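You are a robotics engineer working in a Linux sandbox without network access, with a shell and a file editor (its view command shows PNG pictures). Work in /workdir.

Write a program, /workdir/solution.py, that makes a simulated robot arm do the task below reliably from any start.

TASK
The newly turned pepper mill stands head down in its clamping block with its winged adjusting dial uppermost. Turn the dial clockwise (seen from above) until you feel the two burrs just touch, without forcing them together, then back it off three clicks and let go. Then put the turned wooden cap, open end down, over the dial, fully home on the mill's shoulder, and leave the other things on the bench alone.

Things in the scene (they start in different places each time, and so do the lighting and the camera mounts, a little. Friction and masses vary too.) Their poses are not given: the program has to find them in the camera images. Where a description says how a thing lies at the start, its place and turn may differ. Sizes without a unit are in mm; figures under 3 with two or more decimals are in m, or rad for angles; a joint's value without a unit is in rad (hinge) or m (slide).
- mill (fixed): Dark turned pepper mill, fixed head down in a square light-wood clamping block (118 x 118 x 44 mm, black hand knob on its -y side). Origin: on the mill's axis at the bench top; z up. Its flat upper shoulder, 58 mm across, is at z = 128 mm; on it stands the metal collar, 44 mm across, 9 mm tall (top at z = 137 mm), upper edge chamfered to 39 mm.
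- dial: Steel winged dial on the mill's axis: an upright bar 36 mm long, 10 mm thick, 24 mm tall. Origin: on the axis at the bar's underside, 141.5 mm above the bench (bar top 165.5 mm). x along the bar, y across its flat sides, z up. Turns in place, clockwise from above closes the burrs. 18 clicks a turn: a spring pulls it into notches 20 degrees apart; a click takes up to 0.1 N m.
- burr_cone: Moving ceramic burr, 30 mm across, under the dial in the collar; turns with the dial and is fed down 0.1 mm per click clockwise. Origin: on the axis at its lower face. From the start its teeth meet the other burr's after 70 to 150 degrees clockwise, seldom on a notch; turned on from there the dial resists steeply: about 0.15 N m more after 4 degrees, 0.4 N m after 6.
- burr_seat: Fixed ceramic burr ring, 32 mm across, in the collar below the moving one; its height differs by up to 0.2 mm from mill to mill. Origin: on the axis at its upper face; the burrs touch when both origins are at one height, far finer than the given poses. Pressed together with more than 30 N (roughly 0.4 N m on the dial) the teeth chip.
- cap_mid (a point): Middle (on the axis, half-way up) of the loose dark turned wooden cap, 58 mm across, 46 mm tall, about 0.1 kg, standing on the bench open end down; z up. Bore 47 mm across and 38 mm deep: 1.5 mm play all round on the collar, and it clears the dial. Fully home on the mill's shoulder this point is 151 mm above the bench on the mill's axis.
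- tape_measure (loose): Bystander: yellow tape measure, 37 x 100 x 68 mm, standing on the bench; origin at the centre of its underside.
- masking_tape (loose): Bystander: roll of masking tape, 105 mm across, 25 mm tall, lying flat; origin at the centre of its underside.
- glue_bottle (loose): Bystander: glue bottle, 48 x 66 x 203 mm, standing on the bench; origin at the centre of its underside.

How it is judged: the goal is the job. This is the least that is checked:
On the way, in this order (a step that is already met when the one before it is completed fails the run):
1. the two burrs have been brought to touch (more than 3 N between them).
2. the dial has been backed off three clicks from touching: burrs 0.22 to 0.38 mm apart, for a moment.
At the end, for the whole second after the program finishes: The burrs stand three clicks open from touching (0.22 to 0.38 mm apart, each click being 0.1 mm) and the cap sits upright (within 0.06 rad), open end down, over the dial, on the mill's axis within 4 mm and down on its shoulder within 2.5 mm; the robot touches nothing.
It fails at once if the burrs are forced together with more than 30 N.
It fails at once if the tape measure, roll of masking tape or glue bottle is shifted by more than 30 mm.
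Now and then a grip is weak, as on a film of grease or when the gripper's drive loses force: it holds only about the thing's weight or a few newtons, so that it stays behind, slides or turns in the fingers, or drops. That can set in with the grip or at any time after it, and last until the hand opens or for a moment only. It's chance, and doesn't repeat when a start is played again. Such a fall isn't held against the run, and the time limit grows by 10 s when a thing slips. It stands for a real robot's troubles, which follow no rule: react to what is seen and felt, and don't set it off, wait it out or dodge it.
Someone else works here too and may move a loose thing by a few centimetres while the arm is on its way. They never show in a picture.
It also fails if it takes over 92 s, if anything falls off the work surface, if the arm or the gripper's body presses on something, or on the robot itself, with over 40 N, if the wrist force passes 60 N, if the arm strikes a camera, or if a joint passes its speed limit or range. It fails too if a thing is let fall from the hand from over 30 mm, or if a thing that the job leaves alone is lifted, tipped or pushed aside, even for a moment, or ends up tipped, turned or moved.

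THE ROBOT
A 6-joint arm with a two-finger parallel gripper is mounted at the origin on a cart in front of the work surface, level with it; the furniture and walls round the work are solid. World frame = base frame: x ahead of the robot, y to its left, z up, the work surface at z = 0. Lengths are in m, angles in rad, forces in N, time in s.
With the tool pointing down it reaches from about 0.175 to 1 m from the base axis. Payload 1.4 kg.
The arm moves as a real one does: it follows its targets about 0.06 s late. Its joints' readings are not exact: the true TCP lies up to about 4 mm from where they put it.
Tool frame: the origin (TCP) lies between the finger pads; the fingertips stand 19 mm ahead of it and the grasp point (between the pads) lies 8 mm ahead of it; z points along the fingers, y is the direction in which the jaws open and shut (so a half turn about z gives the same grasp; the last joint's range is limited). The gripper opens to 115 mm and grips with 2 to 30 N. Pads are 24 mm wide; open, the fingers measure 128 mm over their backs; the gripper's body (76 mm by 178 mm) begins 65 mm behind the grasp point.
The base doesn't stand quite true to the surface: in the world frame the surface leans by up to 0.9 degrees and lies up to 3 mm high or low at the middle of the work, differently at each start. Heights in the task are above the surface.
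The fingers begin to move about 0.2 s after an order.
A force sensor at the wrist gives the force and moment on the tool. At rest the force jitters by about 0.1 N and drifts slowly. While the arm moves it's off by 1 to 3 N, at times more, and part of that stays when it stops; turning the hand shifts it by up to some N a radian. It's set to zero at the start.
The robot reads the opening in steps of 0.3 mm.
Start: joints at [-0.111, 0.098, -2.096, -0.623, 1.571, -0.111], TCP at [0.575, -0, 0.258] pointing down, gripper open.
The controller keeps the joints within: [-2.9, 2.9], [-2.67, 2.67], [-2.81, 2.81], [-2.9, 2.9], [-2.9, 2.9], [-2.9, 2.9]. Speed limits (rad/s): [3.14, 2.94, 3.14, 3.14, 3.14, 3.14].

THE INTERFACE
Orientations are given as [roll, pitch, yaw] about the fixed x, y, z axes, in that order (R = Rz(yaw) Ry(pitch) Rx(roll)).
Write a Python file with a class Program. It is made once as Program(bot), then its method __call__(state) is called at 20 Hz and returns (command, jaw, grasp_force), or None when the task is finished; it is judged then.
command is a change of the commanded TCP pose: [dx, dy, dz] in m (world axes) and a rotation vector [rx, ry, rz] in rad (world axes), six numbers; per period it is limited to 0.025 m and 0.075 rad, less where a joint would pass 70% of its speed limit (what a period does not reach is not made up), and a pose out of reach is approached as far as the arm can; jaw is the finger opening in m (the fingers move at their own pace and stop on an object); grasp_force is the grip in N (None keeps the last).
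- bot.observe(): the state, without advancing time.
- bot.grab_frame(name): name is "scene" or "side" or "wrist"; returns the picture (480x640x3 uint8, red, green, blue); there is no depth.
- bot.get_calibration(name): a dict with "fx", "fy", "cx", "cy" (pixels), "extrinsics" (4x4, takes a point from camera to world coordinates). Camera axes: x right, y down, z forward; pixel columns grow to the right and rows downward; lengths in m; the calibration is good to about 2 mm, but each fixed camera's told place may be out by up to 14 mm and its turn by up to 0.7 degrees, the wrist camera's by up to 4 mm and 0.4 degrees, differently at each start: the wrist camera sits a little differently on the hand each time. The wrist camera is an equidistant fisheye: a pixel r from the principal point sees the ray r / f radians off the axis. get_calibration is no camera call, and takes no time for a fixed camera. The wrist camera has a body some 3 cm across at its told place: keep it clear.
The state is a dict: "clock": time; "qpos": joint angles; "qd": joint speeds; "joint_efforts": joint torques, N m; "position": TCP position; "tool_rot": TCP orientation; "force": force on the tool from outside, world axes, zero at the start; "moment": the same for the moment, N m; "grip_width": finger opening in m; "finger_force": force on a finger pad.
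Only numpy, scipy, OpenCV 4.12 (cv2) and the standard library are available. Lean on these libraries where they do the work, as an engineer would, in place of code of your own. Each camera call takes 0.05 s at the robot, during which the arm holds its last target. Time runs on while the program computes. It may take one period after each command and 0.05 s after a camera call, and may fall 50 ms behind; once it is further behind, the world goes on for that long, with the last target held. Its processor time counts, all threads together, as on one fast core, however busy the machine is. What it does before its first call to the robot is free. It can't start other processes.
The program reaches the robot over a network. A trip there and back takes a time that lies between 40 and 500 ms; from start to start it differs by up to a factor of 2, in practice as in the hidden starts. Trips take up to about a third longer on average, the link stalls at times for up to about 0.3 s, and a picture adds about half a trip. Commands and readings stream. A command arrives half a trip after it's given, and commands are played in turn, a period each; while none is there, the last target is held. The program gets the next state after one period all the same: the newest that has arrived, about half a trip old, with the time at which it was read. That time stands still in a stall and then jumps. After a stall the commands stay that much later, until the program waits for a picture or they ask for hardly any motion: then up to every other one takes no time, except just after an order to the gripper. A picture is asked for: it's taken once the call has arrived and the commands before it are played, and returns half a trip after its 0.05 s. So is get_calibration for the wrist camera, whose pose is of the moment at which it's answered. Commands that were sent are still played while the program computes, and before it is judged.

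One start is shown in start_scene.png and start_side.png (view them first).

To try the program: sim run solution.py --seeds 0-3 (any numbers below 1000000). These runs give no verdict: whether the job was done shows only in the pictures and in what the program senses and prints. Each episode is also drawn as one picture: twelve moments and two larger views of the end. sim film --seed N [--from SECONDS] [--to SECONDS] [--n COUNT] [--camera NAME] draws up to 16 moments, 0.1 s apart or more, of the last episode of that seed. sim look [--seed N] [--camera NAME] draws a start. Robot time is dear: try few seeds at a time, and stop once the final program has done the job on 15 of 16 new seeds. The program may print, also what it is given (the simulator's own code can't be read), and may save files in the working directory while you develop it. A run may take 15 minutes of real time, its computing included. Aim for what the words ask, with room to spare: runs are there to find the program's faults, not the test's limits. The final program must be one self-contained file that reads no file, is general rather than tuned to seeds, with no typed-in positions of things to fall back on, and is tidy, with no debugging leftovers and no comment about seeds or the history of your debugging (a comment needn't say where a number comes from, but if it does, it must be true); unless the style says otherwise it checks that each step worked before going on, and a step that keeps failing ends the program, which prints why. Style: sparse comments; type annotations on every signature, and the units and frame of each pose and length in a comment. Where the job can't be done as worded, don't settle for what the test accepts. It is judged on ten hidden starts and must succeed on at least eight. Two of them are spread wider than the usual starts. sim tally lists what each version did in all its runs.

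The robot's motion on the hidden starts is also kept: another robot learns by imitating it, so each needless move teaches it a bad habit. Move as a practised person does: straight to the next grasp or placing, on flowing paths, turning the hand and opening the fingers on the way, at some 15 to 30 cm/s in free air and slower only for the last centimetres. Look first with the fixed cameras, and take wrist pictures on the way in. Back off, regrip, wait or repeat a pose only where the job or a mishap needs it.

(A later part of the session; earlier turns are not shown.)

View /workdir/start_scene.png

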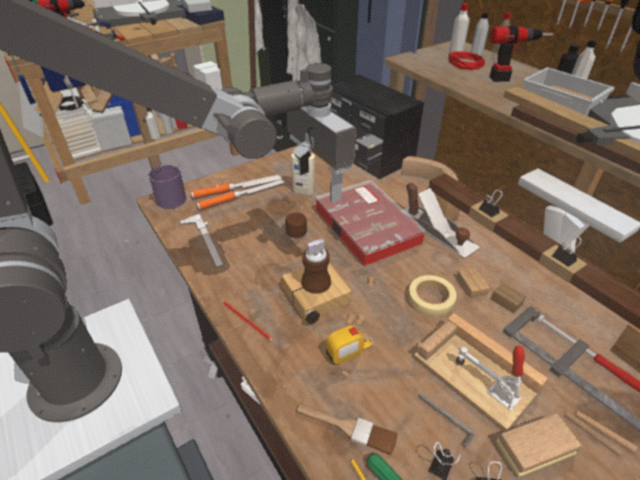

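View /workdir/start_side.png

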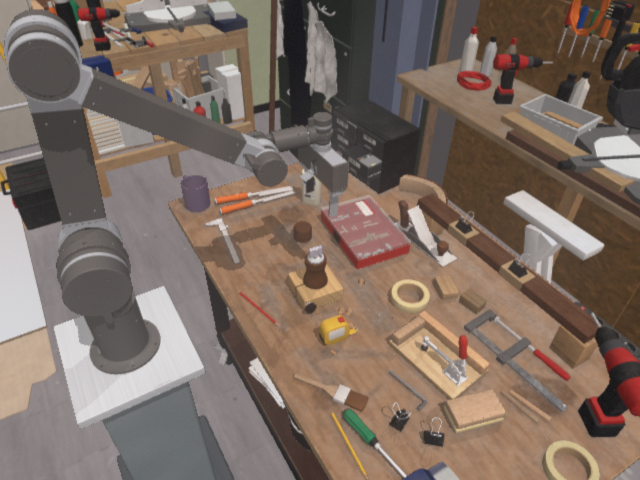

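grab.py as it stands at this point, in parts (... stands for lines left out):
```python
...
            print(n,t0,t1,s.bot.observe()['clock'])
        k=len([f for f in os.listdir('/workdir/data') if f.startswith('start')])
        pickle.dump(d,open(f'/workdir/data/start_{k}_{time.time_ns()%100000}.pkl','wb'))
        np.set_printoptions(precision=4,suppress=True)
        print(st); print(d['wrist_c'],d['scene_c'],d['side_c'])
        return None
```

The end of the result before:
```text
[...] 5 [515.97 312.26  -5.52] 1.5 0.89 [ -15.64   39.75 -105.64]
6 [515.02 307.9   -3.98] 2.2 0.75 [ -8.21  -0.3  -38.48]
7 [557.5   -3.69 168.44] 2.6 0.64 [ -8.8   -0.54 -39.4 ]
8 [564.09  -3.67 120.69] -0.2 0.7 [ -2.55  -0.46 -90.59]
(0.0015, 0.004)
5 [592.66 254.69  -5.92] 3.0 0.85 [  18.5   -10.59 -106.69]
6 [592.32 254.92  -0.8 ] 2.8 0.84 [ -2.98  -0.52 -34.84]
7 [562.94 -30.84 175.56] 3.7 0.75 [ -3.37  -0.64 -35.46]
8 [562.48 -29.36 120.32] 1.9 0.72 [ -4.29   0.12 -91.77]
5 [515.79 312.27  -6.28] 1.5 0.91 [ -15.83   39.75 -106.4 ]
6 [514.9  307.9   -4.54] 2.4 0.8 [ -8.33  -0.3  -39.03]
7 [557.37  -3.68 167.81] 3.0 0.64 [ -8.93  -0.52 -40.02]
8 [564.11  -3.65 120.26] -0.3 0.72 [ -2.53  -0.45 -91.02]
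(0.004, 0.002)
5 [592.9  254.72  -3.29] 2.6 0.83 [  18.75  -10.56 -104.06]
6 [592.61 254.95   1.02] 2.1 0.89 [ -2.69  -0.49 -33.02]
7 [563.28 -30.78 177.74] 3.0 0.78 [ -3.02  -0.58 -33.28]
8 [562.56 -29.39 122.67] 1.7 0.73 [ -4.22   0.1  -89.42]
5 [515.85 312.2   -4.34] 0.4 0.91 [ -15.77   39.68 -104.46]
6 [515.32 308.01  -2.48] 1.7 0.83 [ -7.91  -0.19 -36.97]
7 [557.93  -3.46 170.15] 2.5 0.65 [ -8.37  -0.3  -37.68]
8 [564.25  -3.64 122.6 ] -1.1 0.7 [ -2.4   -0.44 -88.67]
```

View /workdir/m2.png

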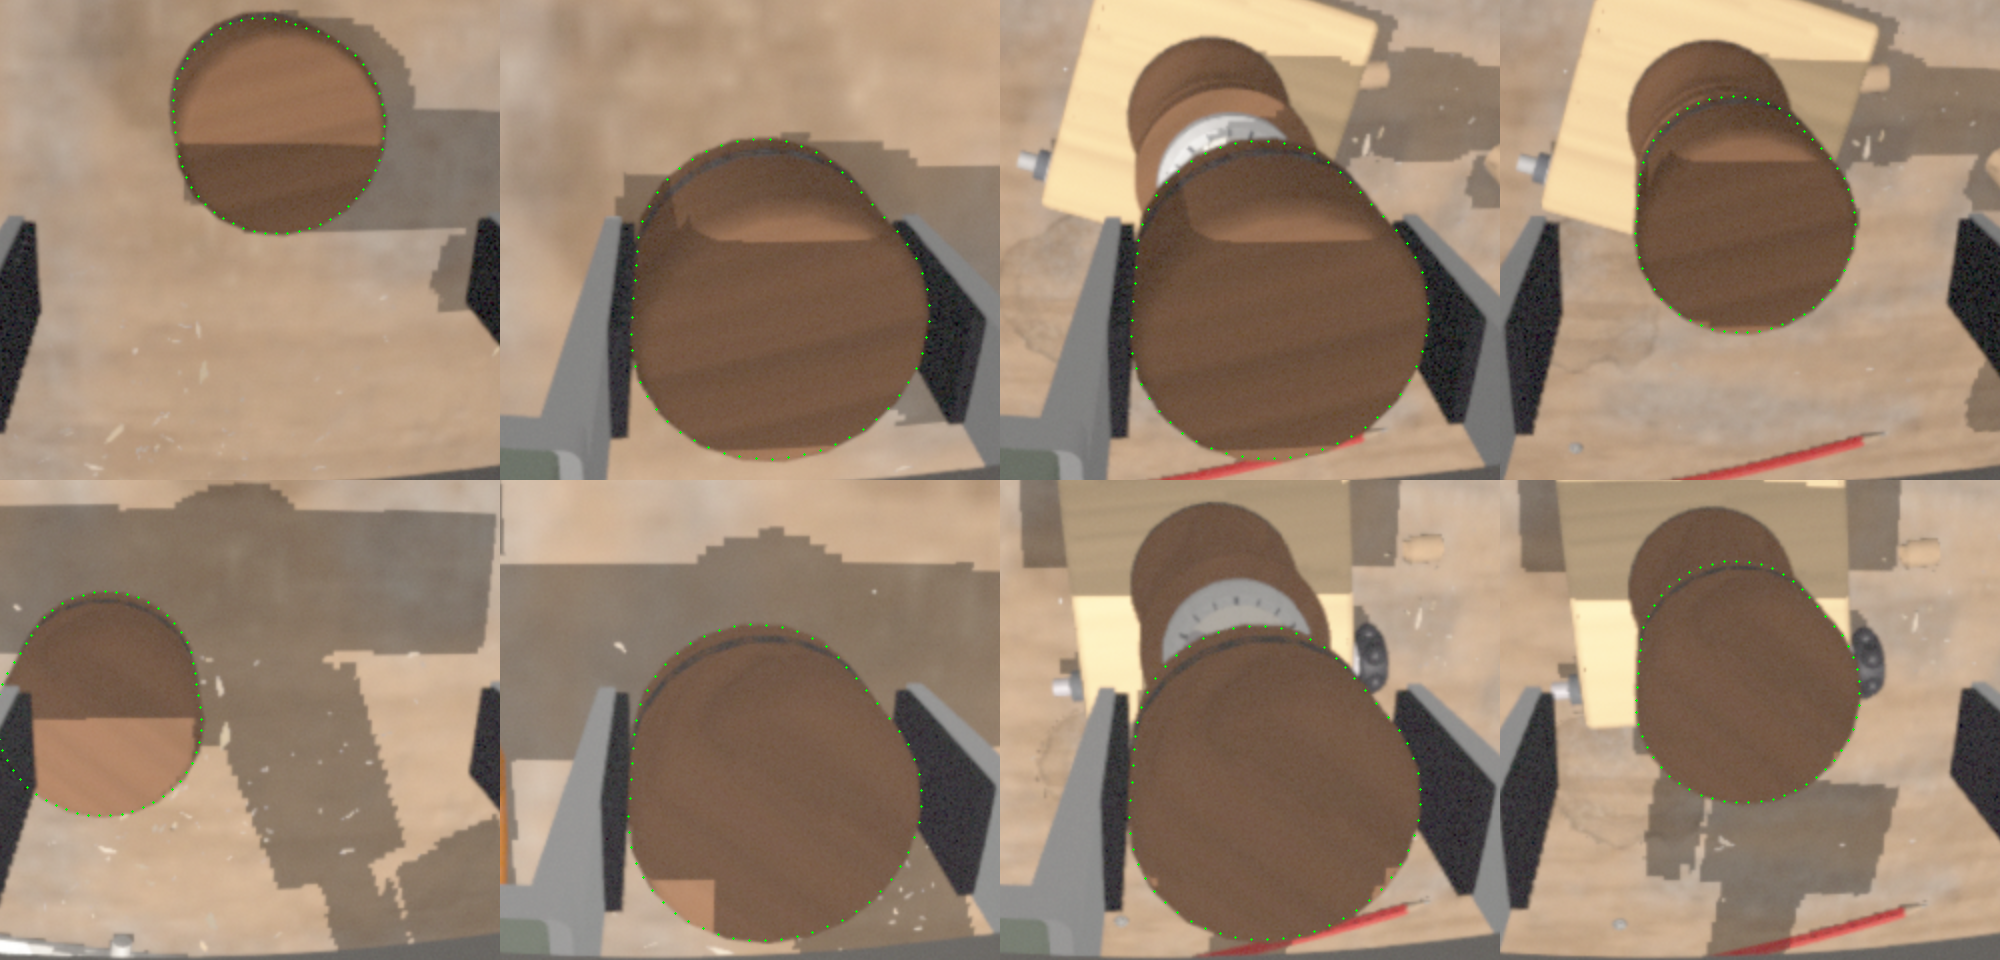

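```bash
cd /workdir; cat > solution.py <<'E'
"""Sets a pepper mill's burrs three clicks open from touching, then puts its cap on."""
from __future__ import annotations

from collections.abc import Callable, Generator
from itertools import product
from typing import Any

import cv2
import numpy as np
from scipy.interpolate import BSpline
from scipy.ndimage import gaussian_filter1d, map_coordinates
from scipy.optimize import least_squares
from scipy.spatial.transform import Rotation

Array = np.ndarray
Command = tuple[Array, float, float]  # pose change (m, rad; world), opening (m), grip (N)
Steps = Generator[Command, None, Any]


class Failure(Exception):
    """A step that cannot be completed."""


# ---------------------------------------------------------------- geometry

def rings(*profile: tuple[float, float], count: int = 48) -> Array:
    """Vertices of a turned shape from (radius, z) pairs; m, the shape's own frame."""
    a = np.linspace(0, 2 * np.pi, count, endpoint=False)
    return np.vstack([np.c_[r * np.cos(a), r * np.sin(a), np.full(count, z)] for r, z in profile])


def box(*spans: tuple[float, ...]) -> Array:
    """Corners of a box from its x, y and z spans; m, the shape's own frame."""
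    return np.array(list(product(*spans)))


def grid(xs: tuple[float, float], ys: tuple[float, float], step: float) -> Array:
    """Points at z = 0 over the given spans; m, world."""
    x, y = np.meshgrid(np.arange(*xs, step), np.arange(*ys, step))
    return np.c_[x.ravel(), y.ravel(), np.zeros(x.size)]


def grid_around(place: Array, reach: float, step: float) -> Array:
    """Points on a level square about a place; m, world."""
    return grid((-reach, reach), (-reach, reach), step) + place


def nearest(angle: float, to: float, period: float) -> float:
    """The angle, shifted by whole periods to lie closest to another."""
    return to + (angle - to + period / 2) % period - period / 2


def tool_rotation(pose: Array) -> Rotation:
    """Tool to world for a pose [x, y, z (m), yaw, pitch (rad)], world frame; pitch 0 points down."""
    return Rotation.from_euler("xyz", [np.pi, pose[4], pose[3]])


def at(place: Array, height: float, yaw: float, pitch: float = 0.0) -> Array:
    """The pose with the TCP a height (m) above a place (m, world)."""
    return np.array([place[0], place[1], place[2] + height, yaw, pitch])


UP = np.array([0.0, 0.0, 1.0])
SEARCH_AREA = ((0.30, 0.82), (-0.35, 0.45))  # m, world x and y: the bench in front of the arm

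# Shapes and heights in m, from the thing's axis at the bench top, z up.
SHOULDER_Z, BAR_TOP_Z = 0.128, 0.1655
COLLAR = rings((0.022, SHOULDER_Z), (0.022, 0.1345), (0.0195, 0.137))
BAR = box((-0.018, 0.018), (-0.005, 0.005), (0.1415, BAR_TOP_Z))
MILL = rings((0.036, 0.044), (0.034, SHOULDER_Z), (0.02, BAR_TOP_Z), count=12)
CAP_WIDTH, CAP_HEIGHT = 0.058, 0.046
CAP = rings((0.0285, 0.0), (0.0285, 0.042), (0.0255, CAP_HEIGHT))

# The hand in m, tool frame.
BODY_RIM = np.array([(0.011, y, -0.057) for y in np.linspace(-0.15, 0.11, 14)])  # bounds the wrist picture
HAND_BOXES = np.array([[(-0.038, -0.089, -0.25), (0.038, 0.089, -0.057)],  # body
                       [(0.03, -0.043, -0.155), (0.086, -0.003, -0.11)],  # camera
                       [(-0.014, -0.05, -0.057), (0.014, 0.05, 0.019)]])  # fingers, open for the cap


def pads(opening: float) -> list[Array]:
    """The two black finger pads; m, tool frame."""
    face = opening / 2 - 0.0001
    return [box((-0.0109, 0.0109), (s * face, s * (face + 0.0031)), (-0.0293, 0.0176)) for s in (-1, 1)]


def fingers(opening: float) -> list[Array]:
    """Generous hulls of the two fingers; m, tool frame."""
    face = opening / 2 - 0.001
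    return [np.vstack([box((-0.013, 0.014), (s * face, s * (face + 0.008)), (0.02,)),
                       box((-0.015, 0.018), (s * face, s * (face + 0.02)), (-0.06,))]) for s in (-1, 1)]


# ---------------------------------------------------------------- seeing

def ramp(value: Array, zero: float, one: float) -> Array:
    return np.clip((value - zero) / (one - zero), 0, 1)


def sample(channel: Array, pixels: Array) -> Array:
    return map_coordinates(channel, np.moveaxis(pixels[..., ::-1], -1, 0), order=1, mode="constant")


class View:
    """A picture with its camera model and, once classified, maps of the materials in it."""

    def __init__(self, image: Array, lens: dict[str, Any], pose: Array, fisheye: bool = False) -> None:
        self.rgb = cv2.GaussianBlur(image.astype(np.float32), (0, 0), 0.7)
        self.focal = np.array([lens["fx"], lens["fy"]])  # pixels
        self.centre = np.array([lens["cx"], lens["cy"]])  # pixels
        self.pose = pose  # 4x4, camera to world, m
        self.fisheye = fisheye
        self.clear = np.ones(image.shape[:2], np.float32)  # 0 where the hand hides the scene

    def project(self, points: Array) -> Array:
        """Pixels of points given in m, world."""
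        q = (points - self.pose[:3, 3]) @ self.pose[:3, :3]
        r = np.hypot(q[..., 0], q[..., 1]) + 1e-9
        scale = np.arctan2(r, q[..., 2]) / r if self.fisheye else 1 / q[..., 2]
        return q[..., :2] * scale[..., None] * self.focal + self.centre

    def read(self, channel: Array, points: Array) -> Array:
        """The channel's values at points given in m, world."""
        return sample(channel, self.project(points))

    def blank(self, channel: Array, vertices: Array) -> Array:
        """The channel, zeroed within the outline of vertices given in m, world."""
        hull = cv2.convexHull(self.project(vertices).round().astype(np.int32))
        return cv2.fillConvexPoly(channel.copy(), hull, 0.0)

    def classify(self) -> View:
        """Colour ratios are taken relative to the bench, so that light and shadow matter little."""
        red, green, blue = cv2.split(cv2.log(self.rgb + 4))
        bench = self.project(grid(*SEARCH_AREA, 0.015))
        bench = bench[sample(self.clear, bench) > 0.5]
        rg, gb = red - green, green - blue
        rg0, gb0, green0 = (float(np.median(sample(c, bench))) for c in (rg, gb, green))
        redder, yellower, lighter = rg - rg0, gb - gb0, green - green0
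        vivid = ramp(redder, 0.45, 0.6)
        self.tone = np.clip(redder, -0.03, 0.25) * (1 - vivid)
        self.wood = (ramp(redder, 0.03, 0.12) * (1 - vivid) * ramp(yellower, -0.2, -0.1)
                     * ramp(lighter, -0.15, -0.4) * self.clear)
        grey = ramp((rg + gb) / (rg0 + gb0), 0.6, 0.35) * self.clear
        self.steel = grey * ramp(lighter, -1.3, -0.9)
        self.pale = ramp(yellower - redder, 0.03, 0.15) * self.clear
        pink = ramp(redder - yellower, 0.15, 0.25) * (1 - self.wood)
        self.clutter = np.maximum.reduce([grey, self.pale, vivid, pink]) * self.clear
        return self


def hand_view(image: Array, lens: dict[str, Any], tool: Array, mount: Array, opening: float,
              mask_fingers: bool = True) -> View:
    """A wrist picture; tool (to world) and mount (camera to tool) are 4x4 in m."""
    view = View(image, lens, tool @ mount, fisheye=True)
    for finger in fingers(opening) if mask_fingers else []:
        view.clear = view.blank(view.clear, finger @ tool[:3, :3].T + tool[:3, 3])
    rim = view.project(BODY_RIM @ tool[:3, :3].T + tool[:3, 3])
    below = np.vstack([rim, [[rim[-1, 0], len(image)], [rim[0, 0], len(image)]]])
    cv2.fillPoly(view.clear, [below.astype(np.int32)], 0.0)
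    return view.classify()


def contour(view: View, vertices: Array, count: int = 60) -> tuple[Array, Array]:
    """Points spread evenly on a convex shape's outline, as vertex weights, and their outward normals."""
    pixels = view.project(vertices)
    start = cv2.convexHull(pixels.astype(np.float32), returnPoints=False).ravel()
    end = np.roll(start, -1)
    run = np.r_[0, np.cumsum(np.linalg.norm(pixels[end] - pixels[start], axis=1))]
    place = np.interp((np.arange(count) + 0.5) / count * run[-1], run, np.arange(len(run)))
    side, share = place.astype(int), place % 1
    weights = np.zeros((count, len(vertices)))
    weights[np.arange(count), start[side]] = 1 - share
    weights[np.arange(count), end[side]] = share
    along = pixels[end[side]] - pixels[start[side]]
    return weights, np.c_[along[:, 1], -along[:, 0]] / np.linalg.norm(along, axis=1, keepdims=True)


def fit_outline(view: View, channel: Array, parts: Callable[[Array], list[Array]], guess: Array,
                spread: Array, reaches: tuple[int, ...]) -> tuple[Array, float]:
    """Fits the joint outline of convex parts (m, world) to where the channel falls off outward.

    Edges are sought within each reach (pixels) in turn. Returns the parameters and the share
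    of the visible outline that lies on an edge."""
    params = guess
    for reach in reaches:
        shapes = parts(params)
        traced = [contour(view, shape) for shape in shapes]
        normals = np.vstack([n for _, n in traced])

        def outline(p: Array) -> Array:
            return view.project(np.vstack([w @ shape for (w, _), shape in zip(traced, parts(p))]))

        pixels = outline(params)
        shown = sample(view.clear, pixels + 2 * normals) * sample(view.clear, pixels - 2 * normals) > 0.9
        for shape in shapes:
            hull = cv2.convexHull(view.project(shape).astype(np.float32))
            shown &= [cv2.pointPolygonTest(hull, tuple(p), True) < -0.5 for p in pixels + 2 * normals]
        offsets = np.arange(-reach - 1, reach + 1.01, 0.25)
        rays = pixels[:, None] + offsets[:, None] * normals[:, None]
        fall = -gaussian_filter1d(sample(channel, rays), 2.5, axis=1, order=1, mode="nearest")
        fall = (fall * sample(view.clear, rays))[:, 4:-4]
        best = fall.argmax(1)
        edges = pixels + offsets[4:-4][best, None] * normals
        keep = shown & (best > 0) & (best < fall.shape[1] - 1) & (fall.max(1) > 0.2)

        def misfit(p: Array) -> Array:
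            return np.r_[((outline(p) - edges) * normals).sum(1)[keep], (p - guess) / spread]

        result = least_squares(misfit, params, loss="cauchy", f_scale=max(0.7, reach / 5),
                               x_scale=spread, max_nfev=12, ftol=1e-4)
        params = result.x
    on_edge = np.abs(result.fun[:-len(params)]) < 1.2
    return params, float(on_edge.sum() / max(shown.sum(), len(shown) / 3))


def correct_mount(image: Array, lens: dict[str, Any], mount: Array, opening: float) -> Array:
    """The wrist camera's pose (4x4, m, tool frame), shifted so that the pads lie where they are seen."""
    view = View(image, lens, mount, fisheye=True)
    shift, quality = fit_outline(view, -view.rgb[..., 2], lambda p: [pad - p for pad in pads(opening)],
                                 np.zeros(3), np.full(3, 0.004), (16, 8, 3))
    corrected = mount.copy()
    if quality > 0.6:
        corrected[:3, 3] += shift
    return corrected


def spot_mill(views: list[View]) -> Array | None:
    """The mill's rough foot point (m, world): a dark body with a steel top, standing in a pale block."""
    places = grid(*SEARCH_AREA, 0.007)
    body = rings((0.012, 0.055), (0.012, 0.08), (0.012, 0.1), count=3)
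    top = rings((0.012, 0.137), (0.003, 0.155), count=3)
    block = rings((0.05, 0.044), count=8)
    found = []
    for view in views:
        wood, steel, pale = (view.read(channel, places[:, None] + points).mean(1) for channel, points
                             in ((view.wood, body), (view.steel, top), (view.pale, block)))
        score = wood * steel * (0.3 + pale)
        near = (np.linalg.norm(places - places[score.argmax()], axis=1) < 0.025) & (score > 0.6 * score.max())
        if score.max() > 0.1:
            found.append((score.max(), np.average(places[near], axis=0, weights=score[near])))
    if not found:
        return None
    surest = max(found, key=lambda f: f[0])[1]
    return np.mean([p for _, p in found if np.linalg.norm(p - surest) < 0.05], axis=0)


def spot_bottle(view: View) -> Array | None:
    """The glue bottle's rough foot point (m, world) in a wrist picture: a broad grey column."""
    places = grid(*SEARCH_AREA, 0.01)
    inside = rings((0.015, 0.01), (0.015, 0.05), (0.015, 0.09), count=4)
    outside = rings((0.055, 0.0), count=8)
    score = (view.read(view.steel, places[:, None] + inside).mean(1)
             - view.read(view.steel, places[:, None] + outside).mean(1))
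    return places[score.argmax()] if score.max() > 0.3 else None


def measure_dial(view: View, near: Array) -> tuple[Array, float] | None:
    """The mill's foot point (m, world) and the bar's yaw (rad, world, within a half turn)."""
    places = grid_around(near, 0.044, 0.002)
    inside, outside = rings((0.018, 0.135), count=12), rings((0.0255, SHOULDER_Z), count=12)
    score = (view.read(view.steel, places[:, None] + inside).mean(1)
             * view.read(view.wood, places[:, None] + outside).mean(1))
    if score.max() < 0.25:
        return None
    steel = view.rgb[..., 2] - 0.7 * view.rgb[..., 0]
    foot, _ = fit_outline(view, steel, lambda p: [COLLAR + p], places[score.argmax()],
                          np.array([0.01, 0.01, 0.004]), (6, 3))

    turns = Rotation.from_euler("z", np.arange(-90, 90, 2.0)[:, None], degrees=True)
    along = np.r_[np.linspace(-0.017, -0.008, 7), np.linspace(0.008, 0.017, 7)]

    def flanks(channel: Array, half_width: float) -> Array:
        points = box(along, (-half_width, half_width), (BAR_TOP_Z,))
        return view.read(channel, np.einsum("aij,pj->api", turns.as_matrix(), points) + foot)

    # The bar's top is an even steel strip with a step in brightness along both sides.
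    light = np.log(view.rgb[..., 2] + 10)
    step = np.minimum(np.abs(flanks(light, 0.0037) - flanks(light, 0.006)), 0.25).mean(1)
    face = np.hstack([flanks(light, 0.003), flanks(light, 0.001)])
    blotch = np.minimum(np.abs(face - np.median(face, axis=1, keepdims=True)), 0.25).mean(1)
    yaw = turns.as_rotvec()[(step - blotch + 0.5 * flanks(view.steel, 0.0035).mean(1)).argmax(), 2]

    def parts(p: Array) -> list[Array]:
        return [COLLAR + p[:3], Rotation.from_rotvec(p[3] * UP).apply(BAR) + p[:3]]

    pose, quality = fit_outline(view, steel, parts, np.r_[foot, yaw],
                                np.array([0.005, 0.005, 0.004, 0.03]), (4, 2))
    unhidden = view.read(view.clear, np.vstack(parts(pose))).mean()
    return (pose[:3], float(pose[3])) if quality > 0.6 and unhidden > 0.85 else None


def spot_cap(views: list[View], places: Array, mill: Array) -> Array | None:
    """Among the places (m, world), the one where the cap is seen, if any."""
    inside = rings((0.021, CAP_HEIGHT), (0.01, CAP_HEIGHT), (0.018, 0.015), count=5)
    outside = rings((0.052, CAP_HEIGHT / 2), count=10)
    score, seen = np.zeros(len(places)), np.zeros(len(places))
    for view in views:
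        clear = view.blank(view.clear, MILL + mill)
        wood = view.wood * clear
        pixels = view.project(places[:, None] + inside)
        score += sample(wood, pixels).mean(1) - 0.7 * view.read(wood, places[:, None] + outside).mean(1)
        seen += sample(clear, pixels).mean(1)
    score /= seen + 0.3
    return places[score.argmax()] if score.max() > 0.35 else None


def cap_channel(view: View) -> Array:
    """High on the cap, with its thin dark ring filled in."""
    return cv2.GaussianBlur(cv2.morphologyEx(200 * view.tone, cv2.MORPH_CLOSE, np.ones((7, 7))), (0, 0), 0.7)


def measure_cap(view: View, near: Array, height_spread: float) -> tuple[Array, float]:
    """The centre of an upright cap's rim (m, world) and the quality of the fit."""
    return fit_outline(view, cap_channel(view), lambda p: [CAP + p], near,
                       np.array([0.01, 0.01, height_spread]), (10, 5, 3))


def measure_held_cap(view: View, tool: Array) -> tuple[Array, float] | None:
    """The held cap's rim centre (m, tool frame) and its turn about the jaw axis (rad, as a hand pitch)."""
    def held(p: Array, points: Array) -> Array:
        return Rotation.from_euler("xy", [np.pi, -p[2]]).apply(points - UP * CAP_HEIGHT / 2) + [p[0], 0, p[1]]

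    def parts(p: Array) -> list[Array]:
        return [held(p, CAP) @ tool[:3, :3].T + tool[:3, 3]]

    channel = cap_channel(view)
    middle = CAP_GRASP_Z - CAP_HEIGHT / 2
    starts = [(0, middle, 0), *product((0, -0.012, 0.012), (middle, middle + 0.012, middle + 0.024), (0, -0.4, 0.4))]
    best, best_quality = None, 0.45
    for start in starts:
        params, quality = fit_outline(view, channel, parts, np.array(start, float),
                                      np.array([0.01, 0.01, 0.1]), (14, 6, 3))
        if quality > best_quality:
            best, best_quality = params, quality
        if best_quality > 0.65:
            break
    print("held", None if best is None else best * [1e3, 1e3, 57.3], best_quality, start)  #DBG
    return None if best is None else (held(best, np.zeros(3)), float(best[2]))


# ---------------------------------------------------------------- moving

PERIOD = 0.05  # s
SPEED, ACCELERATION, TURN_SPEED = 0.27, 0.8, 1.42  # m/s, m/s^2, rad/s
WRIST_RANGE = 2.86  # rad, kept to by the last joint


def plan(poses: list[Array], creep: float, taper: float) -> Array:
    """One pose per period along a rounded path.

    The speed falls off as taper (1/s) times the distance left, down to creep (m/s)."""
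    degree = min(2, len(poses) - 1)
    knots = np.r_[[0] * degree, np.linspace(0, 1, len(poses) - degree + 1), [1] * degree]
    path = BSpline(knots, np.array(poses), degree)(np.linspace(0, 1, 300))
    change = np.diff(path, axis=0)
    length = np.maximum(np.linalg.norm(change[:, :3], axis=1),
                        np.linalg.norm(change[:, 3:], axis=1) * SPEED / TURN_SPEED) + 1e-9
    run = np.r_[0, np.cumsum(length)]
    left = run[-1] - run
    pace = np.minimum.reduce([np.full(len(run), SPEED), np.sqrt(2 * ACCELERATION * np.minimum(run, left)),
                              np.maximum(creep, taper * (left - 0.004))])
    times = np.r_[0, np.cumsum(2 * length / (pace[1:] + pace[:-1]))]
    ticks = np.linspace(0, times[-1], int(np.ceil(times[-1] / PERIOD)) + 1)[1:]
    return np.column_stack([np.interp(ticks, times, column) for column in path.T])


class Arm:
    """The robot: its commanded pose, its latest state and its cameras."""

    def __init__(self, bot: Any) -> None:
        self.bot = bot
        self.state = bot.observe()
        self.pose = np.r_[self.state["position"], self.yaw, 0.0]  # as commanded; see tool_rotation
        self.opening = 0.115  # m, as commanded
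        self.grip = 10.0  # N, as commanded
        self.rest_force = np.zeros(3)  # N, world
        self.lens = bot.get_calibration("wrist")
        self.mount = np.linalg.inv(self.tool) @ self.lens["extrinsics"]  # 4x4, camera to tool, m
        self.mount_corrected = False

    @property
    def tool(self) -> Array:
        """4x4, tool to world as read; m."""
        frame = np.eye(4)
        frame[:3, :3] = Rotation.from_euler("xyz", self.state["tool_rot"]).as_matrix()
        frame[:3, 3] = self.state["position"]
        return frame

    @property
    def yaw(self) -> float:
        """The hand's yaw as read (rad, world), counted on past a half turn as the last joint's is."""
        joints = self.state["qpos"]
        return nearest(self.state["tool_rot"][2], joints[0] - joints[5], 2 * np.pi)

    @property
    def width(self) -> float:
        """The finger opening as read; m."""
        return self.state["grip_width"]

    @property
    def force(self) -> Array:
        """The contact force on the hand; N, world."""
        return self.state["force"] - self.rest_force

    def middle_yaw(self, place: Array) -> float:
        """The yaw (rad, world) that centres the last joint with the TCP over a place (m, world)."""
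        here = self.state["position"]
        offset = np.hypot(*here[:2]) * np.sin(np.arctan2(here[1], here[0]) - self.state["qpos"][0])
        return float(np.arctan2(place[1], place[0]) - np.arcsin(offset / np.hypot(*place[:2])))

    def give(self) -> Array:
        """This period's shift (m, world) that eases the contact force; the arm is softest sideways."""
        excess = self.force - np.clip(self.force, -2.5, 2.5)
        return np.clip(excess * [5e-6, 1.2e-5, 5e-6], -2e-4, 2e-4)

    def step(self, pose: Array) -> Command:
        turn = (tool_rotation(pose) * tool_rotation(self.pose).inv()).as_rotvec()
        change = np.r_[pose[:3] - self.pose[:3], turn]
        self.pose = pose.copy()
        return change, self.opening, self.grip

    def wait(self, done: Callable[[], bool], seconds: float) -> Steps:
        """Holds the pose; returns whether the condition came about in time."""
        for _ in range(round(seconds / PERIOD)):
            yield self.step(self.pose)
            if done():
                return True
        return False

    def move(self, *poses: Array, creep: float = SPEED, taper: float = 6.0,
             stop: Callable[[], bool] = lambda: False) -> Steps:
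        """Returns whether the path was finished without the stop condition arising."""
        for pose in plan([self.pose, *poses], creep, taper):
            if stop():
                return False
            yield self.step(pose)
        return True

    def close(self, grip: float) -> Steps:
        """Returns whether the fingers bear on something with about that grip (N)."""
        self.opening, self.grip = 0.0, grip
        return (yield from self.wait(lambda: self.state["finger_force"] > 0.7 * grip, 1.3))

    def open(self, opening: float, enough: float) -> Steps:
        """Orders an opening and waits until the fingers have passed a smaller one; m."""
        self.opening = opening
        if self.width < enough and not (yield from self.wait(lambda: self.width >= enough, 2.5)):
            raise Failure("the fingers do not open")

    def fixed_views(self) -> list[View]:
        lenses = {name: self.bot.get_calibration(name) for name in ("scene", "side")}
        return [View(self.bot.grab_frame(name), lens, lens["extrinsics"]).classify()
                for name, lens in lenses.items()]

    def wrist_view(self, mask_fingers: bool = True) -> View:
        image = self.bot.grab_frame("wrist")
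        self.state = self.bot.observe()
        if not self.mount_corrected:
            self.mount = correct_mount(image, self.lens, self.mount, self.width)
            self.mount_corrected = True
        return hand_view(image, self.lens, self.tool, self.mount, self.width, mask_fingers)

    def zero_force(self) -> None:
        self.rest_force = self.state["force"].copy()


# ---------------------------------------------------------------- the dial

CLICK = 20.0  # degrees
QUICK_TURN, LONGEST_TURN = 56.0, 175.0  # degrees: sure to be free, and sure to be too far
QUICK_RATE, FEEL_RATE, BACK_RATE = 20.0, 8.0, 35.0  # degrees/s
FEEL_GRIP, BACK_GRIP = 9.0, 14.0  # N; the light grip is levered open before the burrs can chip
SUSPECT_TORQUE, TOUCH_TORQUE = 0.085, 0.10  # N m above the clicks' own
PAD_LEVER = 0.022  # m of opening per rad by which the bar lies askew in the fingers


class Dial:
    """Turns the dial by feel. Angles are in degrees, clockwise from where it was first gripped."""

    def __init__(self, arm: Arm) -> None:
        self.arm = arm
        self.first_yaw = arm.pose[3]  # rad, world
        self.bar_width = 0.010  # m, as the fingers read it
        self.angles: list[float] = []
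        self.torques: list[float] = []  # N m, resisting a clockwise turn
        self.extras: list[float] = []  # N m, beyond what the clicks explain
        self.clock = -1.0  # s, of the last reading noted
        self.regrips = 0

    @property
    def target(self) -> float:
        return float(np.degrees(self.first_yaw - self.arm.pose[3]))

    @property
    def hand(self) -> float:
        return float(np.degrees(self.first_yaw - self.arm.yaw))

    @property
    def lag(self) -> float:
        """How far the dial trails the hand, judged by how far it has levered the fingers open."""
        return float(np.degrees(max(self.arm.width - self.bar_width, 0.0) / PAD_LEVER))

    def turn(self, angle: float) -> Command:
        return self.arm.step(self.arm.pose + np.r_[self.arm.give(), -np.radians(angle), 0.0])

    def grasp(self, grip: float) -> Steps:
        for _ in range(3):
            if (yield from self.arm.close(grip)) and 0.008 < self.arm.width < 0.014:
                return
            yield from self.arm.open(0.03, 0.022)
        raise Failure("the dial cannot be gripped")

    def regrip(self, angle: float, grip: float, half_turn: bool = False) -> Steps:
        """Lets go and takes the dial afresh at that angle, from its other side if asked."""
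        self.regrips += 1
        if self.regrips > 5:
            raise Failure("the dial keeps slipping")
        print(f"regripping the dial at {angle:.0f} degrees")
        yield from self.arm.open(*((0.06, 0.05) if half_turn else (0.032, 0.028)))
        self.first_yaw += np.pi * half_turn
        yield from self.arm.move(at(self.arm.pose, 0.0, self.first_yaw - np.radians(angle)))
        yield from self.grasp(grip)

    def note(self) -> None:
        """Records a new reading and sets it against earlier clicks at the same phase."""
        if self.arm.state["clock"] == self.clock:
            return
        self.clock = self.arm.state["clock"]
        angle, torque = self.hand - self.lag, float(self.arm.state["moment"][2])
        angles = np.array(self.angles)
        earlier = (angles > 1.0) & (angles < angle - CLICK / 2)
        extra = 0.0
        if angle > 2 * CLICK:
            weights = np.exp(-0.5 * (nearest(angles[earlier], angle, CLICK) - angle) ** 2) + 1e-9
            extra = torque - np.average(np.array(self.torques)[earlier], weights=weights)
        self.angles.append(angle)
        self.torques.append(torque)
        self.extras.append(extra)

    def settle(self) -> Steps:
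        """Lets the readings catch up with the turn already ordered."""
        for _ in range(30):
            if abs(self.target - self.hand) < 0.3:
                return
            yield self.turn(0.0)
            self.note()

    def find_touch(self) -> Steps:
        """Turns clockwise until the burrs are felt; returns the angle at which they meet."""
        rate = 0.0
        while self.hand < LONGEST_TURN:
            self.note()
            self.bar_width = min(self.bar_width, self.arm.width)
            suspect = self.hand > QUICK_TURN and np.mean(self.extras[-3:]) > SUSPECT_TORQUE
            at_limit = self.arm.pose[3] < self.arm.state["qpos"][0] - WRIST_RANGE
            if suspect or self.lag > 4.0 or at_limit:
                yield from self.settle()
                extra, torque = np.mean(self.extras[-3:]), np.mean(self.torques[-3:])
                print(f"stop at {self.hand:.1f} lag {self.lag:.1f} extra {extra:.3f} torque {torque:.3f}")  #DBG
                if self.hand > QUICK_TURN and (extra > TOUCH_TORQUE or (self.lag > 2.5 and torque > 0.21)):
                    return self.hand - self.lag - 4.5 * (max(extra, TOUCH_TORQUE) / 0.15) ** 0.5
                if self.lag > 3.0 or at_limit:
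                    yield from self.regrip(self.hand - self.lag, FEEL_GRIP, at_limit)
            rate = min(rate + 5.0, QUICK_RATE if self.target < QUICK_TURN else FEEL_RATE)
            room = 0.45 * rate - (self.target - self.hand)  # never run far ahead of stale readings
            yield self.turn(np.clip(room, 0.0, rate * PERIOD))
        raise Failure("the burrs were never felt to touch")

    def notch(self, touch: float) -> float:
        """The angle of a notch: the dial is drawn on just before one and held back just after."""
        angles, torques = np.array(self.angles), np.array(self.torques)
        free = (angles > 1.0) & (angles < touch - 2.0)
        phases = np.arange(0.0, CLICK, 0.25)
        past = nearest(angles[free] - phases[:, None], 0.0, CLICK)
        return float(phases[np.corrcoef(torques[free], past * np.exp(-past ** 2 / 18))[0, 1:].argmax()])

    def back_off(self, goal: float) -> Steps:
        """Turns anticlockwise to the goal and checks that the dial came along."""
        while True:
            start, rate = self.target, 0.0
            while self.target > goal + 0.01:
                if start - self.hand > 10.0:
                    self.arm.grip = BACK_GRIP
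                    if self.lag > 5.0:
                        break
                rate = min(rate + 10.0, BACK_RATE, 4.0 + 6.0 * (self.target - goal))
                yield self.turn(-min(rate * PERIOD, self.target - goal))
            yield from self.settle()
            if self.lag < 2.0 and abs(self.hand - goal) < 1.0:
                return
            yield from self.regrip(self.hand + self.lag, FEEL_GRIP)

    def set(self) -> Steps:
        yield from self.grasp(FEEL_GRIP)
        self.bar_width = self.arm.width
        touch = yield from self.find_touch()
        goal = nearest(self.notch(touch), touch - 3 * CLICK, CLICK)
        print(f"burrs touch at {touch:.1f} degrees; backing off {touch - goal:.1f} to the notch at {goal:.1f}")
        yield from self.back_off(goal)


# ---------------------------------------------------------------- the job

# TCP heights in m above the bench.
DIAL_LOOK_Z, DIAL_GRASP_Z, TRAVEL_Z, CARRY_Z = 0.215, 0.167, 0.23, 0.235
CAP_LOOK_Z, CAP_GRASP_Z = 0.095, 0.034
CAP_GRIP = 14.0  # N


class Program:
    def __init__(self, bot: Any) -> None:
        self.arm = Arm(bot)
        self.mill = np.zeros(3)  # m, world: on its axis at the bench top
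        self.bottle: Array | None = None  # m, world: centre of its underside
        self.overview: list[View] = []
        self.steps = self.run()

    def __call__(self, state: dict[str, Any]) -> Command | None:
        self.arm.state = state
        return next(self.steps, None)

    def run(self) -> Steps:
        try:
            fixed = self.arm.fixed_views()
            self.overview = [self.arm.wrist_view()]
            self.mill = spot_mill(fixed)
            if self.mill is None:
                raise Failure("the mill is not to be seen")
            cap = spot_cap(fixed + self.overview, grid(*SEARCH_AREA, 0.009), self.mill)
            self.bottle = spot_bottle(self.overview[0])
            print("start", self.mill, cap, self.bottle)  #DBG
            yield from self.reach_dial()
            yield from Dial(self.arm).set()
            yield from self.arm.open(0.105, 0.025)
            yield from self.put_cap_on(cap)
            print("done: dial set and cap home")
        except Failure as failure:
            print(f"giving up: {failure}")

    def dial_yaw(self, bar: float) -> float:
        """The hand yaw (rad, world) for a bar yaw that leaves the wrist room to turn clockwise."""
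        return nearest(bar, self.arm.middle_yaw(self.mill) + WRIST_RANGE - np.pi / 2, np.pi)

    def reach_dial(self) -> Steps:
        arm = self.arm
        yaw = arm.pose[3]
        seen = measure_dial(self.overview[0], self.mill)
        if seen:
            self.mill, yaw = seen[0], self.dial_yaw(seen[1])
        print("first", seen)  #DBG
        arm.opening = 0.075
        for extra in (0.0, 0.4, -0.4):
            yield from arm.move(at(self.mill, DIAL_LOOK_Z, np.clip(yaw + extra, -2.5, 2.5) if extra else yaw))
            view = arm.wrist_view()
            closer = measure_dial(view, self.mill)
            if closer:
                break
        else:
            raise Failure("the dial is not to be seen")
        print("closer", closer)  #DBG
        self.overview.append(view)
        self.mill = closer[0]
        yaw = nearest(closer[1], yaw, np.pi)
        if not -0.45 < yaw - arm.middle_yaw(self.mill) < WRIST_RANGE + 0.02 or not seen:
            yaw = self.dial_yaw(closer[1])
        arm.zero_force()
        arm.opening = 0.03
        above = at(self.mill, BAR_TOP_Z + 0.027, yaw)
        if not (yield from arm.move(above, above, at(self.mill, DIAL_GRASP_Z, yaw), creep=0.04,
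                                    stop=lambda: arm.force[2] > 12.0)):
            raise Failure("the fingers struck the mill")

    def clearance(self, pose: Array) -> float:
        """The gap (m) between the hand at a pose and the mill or the bottle."""
        columns = [(self.mill, np.linspace(0.02, 0.15, 8), 0.033)]
        if self.bottle is not None:
            columns.append((self.bottle, np.linspace(0.02, 0.18, 8), 0.04))
        gaps = []
        for foot, heights, radius in columns:
            points = tool_rotation(pose).inv().apply(foot + np.outer(heights, UP) - pose[:3])[:, None]
            outside = points - np.clip(points, HAND_BOXES[:, 0], HAND_BOXES[:, 1])
            gaps.append(np.linalg.norm(outside, axis=2).min() - radius)
        return min(gaps)

    def cap_yaw(self, cap: Array, views: list[View]) -> float:
        """The nearest hand yaw (rad, world) with room for the hand and bare bench under the fingers."""
        middle, now = self.arm.middle_yaw(cap), self.arm.pose[3]
        yaws = now + np.radians(np.arange(-240, 241, 8))
        yaws = yaws[np.abs(yaws - middle) < WRIST_RANGE - 0.1]
        tips = box((-0.016, 0.0, 0.016), (-0.056, -0.048, -0.04, 0.04, 0.048, 0.056), (0.015,))
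        spots = np.einsum("aij,pj->api", Rotation.from_rotvec(np.outer(yaws, UP)).as_matrix(), tips) + cap
        clutter = sum(view.read(view.clutter, spots) for view in views)
        clutter /= sum(view.read(view.clear * (1 - view.wood), spots) for view in views) + 0.3
        cramped = np.array([max(0.045 - self.clearance(at(cap, CAP_GRASP_Z, yaw)), 0.0) for yaw in yaws])
        cost = np.abs(yaws - now) + 150 * cramped + 25 * np.maximum(clutter.mean(1) - 0.03, 0.0)
        print("yaw", np.degrees(now), np.degrees(yaws[cost.argmin()]), cramped[cost.argmin()], clutter.mean(1)[cost.argmin()])  #DBG
        return float(yaws[cost.argmin()])

    def travel(self, goal: Array) -> Steps:
        """Moves to a pose, over the top of everything unless it is close by."""
        here = self.arm.pose
        if np.linalg.norm(goal[:2] - here[:2]) < 0.04 and abs(goal[3] - here[3]) < 0.3:
            yield from self.arm.move(goal)
            return
        top = self.mill[2] + TRAVEL_Z
        yield from self.arm.move(np.r_[here[:2], max(top, here[2]), here[3:]], np.r_[goal[:2], top, goal[3:]], goal)

    def search_cap(self, view: View) -> Array:
        """Where the cap now is (m, world): by the wrist picture or, failing that, the fixed cameras."""
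        places = grid(*SEARCH_AREA, 0.007) + UP * self.mill[2]
        cap = spot_cap([view], places, self.mill)
        if cap is None:
            cap = spot_cap([view, *self.arm.fixed_views()], places, self.mill)
        if cap is None:
            raise Failure("the cap is not to be seen")
        return cap

    def pick_cap(self, cap: Array) -> Steps:
        """Looks at the cap from just above and grips it; returns whether it is held."""
        arm = self.arm
        arm.opening = 0.105
        yield from self.travel(at(cap, CAP_LOOK_Z, self.cap_yaw(cap, self.overview)))
        view = arm.wrist_view()
        cap = spot_cap([view], grid_around(np.r_[cap[:2], self.mill[2]], 0.08, 0.003), self.mill)
        if cap is None:
            return False
        cap, quality = measure_cap(view, cap, 0.001)
        print("cap", cap, quality)  #DBG
        if quality < 0.5:
            return False
        yaw = self.cap_yaw(cap, [view, *self.overview])
        arm.zero_force()
        arm.opening = 0.082
        above = at(cap, CAP_HEIGHT + 0.028, yaw)
        if not (yield from arm.move(above, at(cap, CAP_HEIGHT + 0.015, yaw), at(cap, CAP_GRASP_Z, yaw), creep=0.05,
                                    stop=lambda: arm.force[2] > 8.0)):
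            return False
        return (yield from arm.close(CAP_GRIP)) and self.holding()

    def holding(self) -> bool:
        return abs(self.arm.width - CAP_WIDTH) < 0.005

    def lower_cap(self, home: Array) -> Steps:
        """Lowers the cap, giving way sideways, until it bears on something; home is the TCP pose expected."""
        arm = self.arm
        arm.zero_force()
        over_dial = at(home, BAR_TOP_Z - SHOULDER_Z + 0.008, *home[3:])
        shift = np.zeros(5)
        for pose in plan([arm.pose, over_dial, over_dial, at(home, -0.005, *home[3:])], 0.012, 2.5):
            if arm.force[2] > 5.0 or not self.holding():
                break
            shift[:2] += 2 * arm.give()[:2]
            yield arm.step(pose + shift)
        for _ in range(30):
            if arm.state["position"][2] - home[2] < 0.0035 or not self.holding():
                break
            sink = 0.0004 if arm.force[2] < 6.0 else 0.0
            yield arm.step(arm.pose + np.r_[2 * arm.give()[:2], -sink, 0.0, 0.0])
        print("lowered", (arm.state["position"] - home[:3]) * 1e3, arm.force)  #DBG

    def place_cap(self) -> Steps:
        """Carries the gripped cap over the dial and seats it."""
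        arm = self.arm
        above = at(self.mill, CARRY_Z, arm.pose[3])
        lift = np.r_[arm.pose[:2], above[2:]]
        if not (yield from arm.move(lift, above, stop=lambda: not self.holding())):
            return
        for _ in range(3):
            held = measure_held_cap(arm.wrist_view(mask_fingers=False), arm.tool)
            if not self.holding():
                return
            if held is None:
                raise Failure("the cap cannot be made out in the hand")
            rim, tilt = held
            home = at(self.mill, SHOULDER_Z, arm.pose[3], -tilt if abs(tilt) > 0.08 else 0.0)
            home[:3] -= tool_rotation(home).apply(rim)
            if np.linalg.norm(arm.state["position"] - home[:3]) < 0.004:
                return
            if arm.pose[2] < above[2] - 0.005:
                yield from arm.move(above)
            yield from self.lower_cap(home)
            if arm.state["position"][2] - home[2] < 0.0035:
                return

    def cap_is_home(self, view: View) -> bool:
        seat = self.mill + UP * SHOULDER_Z
        rim, quality = measure_cap(view, seat, 0.002)
        steel = view.read(view.steel, rings((0.01, 0.137), (0.019, 0.137), count=12) + self.mill).mean()
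        print("home?", (rim - seat) * 1e3, quality, steel)  #DBG
        return quality > 0.45 and steel < 0.15 and np.linalg.norm((rim - seat) / [0.006, 0.006, 0.009]) < 1

    def put_cap_on(self, cap: Array | None) -> Steps:
        arm = self.arm
        for _ in range(5):
            if cap is not None and (yield from self.pick_cap(cap)):
                yield from self.place_cap()
            yield from arm.open(0.09, 0.066)
            rise = 0.05 if arm.pose[2] < self.mill[2] + 0.2 else 0.0
            yield from arm.move(at(arm.pose, rise, arm.pose[3]))
            view = arm.wrist_view()
            if self.cap_is_home(view):
                return
            print("the cap is not home; looking for it")
            cap = self.search_cap(view)
        raise Failure("the cap could not be put on")
E
cat > go.sh <<'E'
(cat solution.py; echo "np.set_printoptions(precision=4,suppress=True)"; cat $2 log.py) > dev.py; sim run dev.py --seeds $1 | grep -v drawn | tee out.txt; cat out.txt >> all.txt
E
cat > lib.py <<'E'
from pl import *
import os,glob
exec(open('solution.py').read())
np.set_printoptions(precision=2,suppress=True,linewidth=170)
def tool(st):
    T=np.eye(4);T[:3,:3]=Rotation.from_euler('xyz',st['tool_rot']).as_matrix();T[:3,3]=st['position'];return T
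def dots(im,px,s,c=(0,255,0)):
    for x in px: cv2.circle(im,tuple(((x+.5)*s-.5).round().astype(int)),1,c,-1)
def mont(ims,c,f):
    while len(ims)%c: ims.append(ims[0]*0)
    cv2.imwrite(f,np.vstack([np.hstack(ims[i:i+c]) for i in range(0,len(ims),c)])[...,::-1])
def wv(L,i,m=True):
    n,im,st=L['ims'][i]; return hand_view(im,L['cal']['wrist'],tool(st),L['mount'],st['grip_width'],m)
E
cat > c.py <<'E'
from lib import *
ims=[]
for f in sorted(glob.glob('data/start*')):
    d=pickle.load(open(f,'rb'));T=tool(d['st']);w=d['st']['grip_width']
    X=correct_mount(d['wrist'],d['wrist_c'],np.linalg.inv(T)@d['wrist_c']['extrinsics'],w)
    v=hand_view(d['wrist'],d['wrist_c'],T,X,w)
    F=[View(d[n],d[n+'_c'],d[n+'_c']['extrinsics']).classify() for n in('scene','side')]
    m=spot_mill(F);b=spot_bottle(v);c=spot_cap(F+[v],grid(*SEARCH_AREA,.009),m);print(m,b,c,measure_dial(v,m))
    im=d['wrist'].copy();im[...,2]=np.maximum(im[...,2],v.clutter*255)
    if b is not None:dots(im,v.project(b+rings((.03,0),(.03,.15))),1)
    dots(im,v.project(c+CAP),1);ims.append(cv2.resize(im,None,fx=.7,fy=.7))
mont(ims,4,'m2.png')
E
python c.py
```

View /workdir/m2.png

```text
[ 0.47 -0.    0.  ] [0.42 0.   0.  ] [0.62 0.18 0.  ] (array([0.48, 0.01, 0.  ]), -0.16128547071125396)
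[0.45 0.02 0.  ] [0.75 0.28 0.  ] [0.54 0.15 0.  ] None
[0.47 0.03 0.  ] [0.41 0.04 0.  ] [0.57 0.21 0.  ] (array([ 0.48,  0.04, -0.  ]), -0.8160276129800644)
[ 0.49 -0.04  0.  ] [ 0.45 -0.06  0.  ] [0.43 0.1  0.  ] (array([ 0.5 , -0.03, -0.  ]), 0.3656128197221375)
[ 0.46 -0.11  0.  ] [0.77 0.34 0.  ] [0.5  0.25 0.  ] (array([ 0.47, -0.11,  0.  ]), -0.5512451033178809)
[0.46 0.05 0.  ] [0.4  0.07 0.  ] [0.62 0.16 0.  ] (array([ 0.47,  0.05, -0.  ]), 0.3844046650089492)
[ 0.45 -0.09  0.  ] [0.77 0.28 0.  ] [0.54 0.19 0.  ] None
[ 0.48 -0.01  0.  ] [ 0.43 -0.02  0.  ] [0.51 0.28 0.  ] (array([ 0.49, -0.01,  0.  ]), -0.08917688453492639)
[ 0.56 -0.02  0.  ] [ 0.54 -0.05  0.  ] [0.58 0.27 0.  ] (array([ 0.57, -0.03, -0.  ]), 0.03939228709777683)
[ 0.56 -0.02  0.  ] [ 0.54 -0.02  0.  ] [0.53 0.27 0.  ] (array([ 0.57, -0.  , -0.  ]), 0.43492615957259545)
[ 0.52 -0.05  0.  ] [ 0.49 -0.07  0.  ] [0.51 0.11 0.  ] (array([ 0.53, -0.05, -0.  ]), -0.2079049377094634)
[0.47 0.04 0.  ] [0.42 0.05 0.  ] [0.47 0.22 0.  ] None
[ 0.51 -0.11  0.  ] [0.8  0.34 0.  ] [0.62 0.15 0.  ] None
[0.5  0.13 0.  ] [0.75 0.32 0.  ] [0.63 0.25 0.  ] None
[ 0.53 -0.04  0.  ] [ 0.5  -0.03  0.  ] [0.53 0.24 0.  ] (array([ 0.53, -0.02, -0.  ]), -0.0595148591494317)
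[ 0.45 -0.11  0.  ] [0.73 0.3  0.  ] [0.59 0.18 0.  ] None
```

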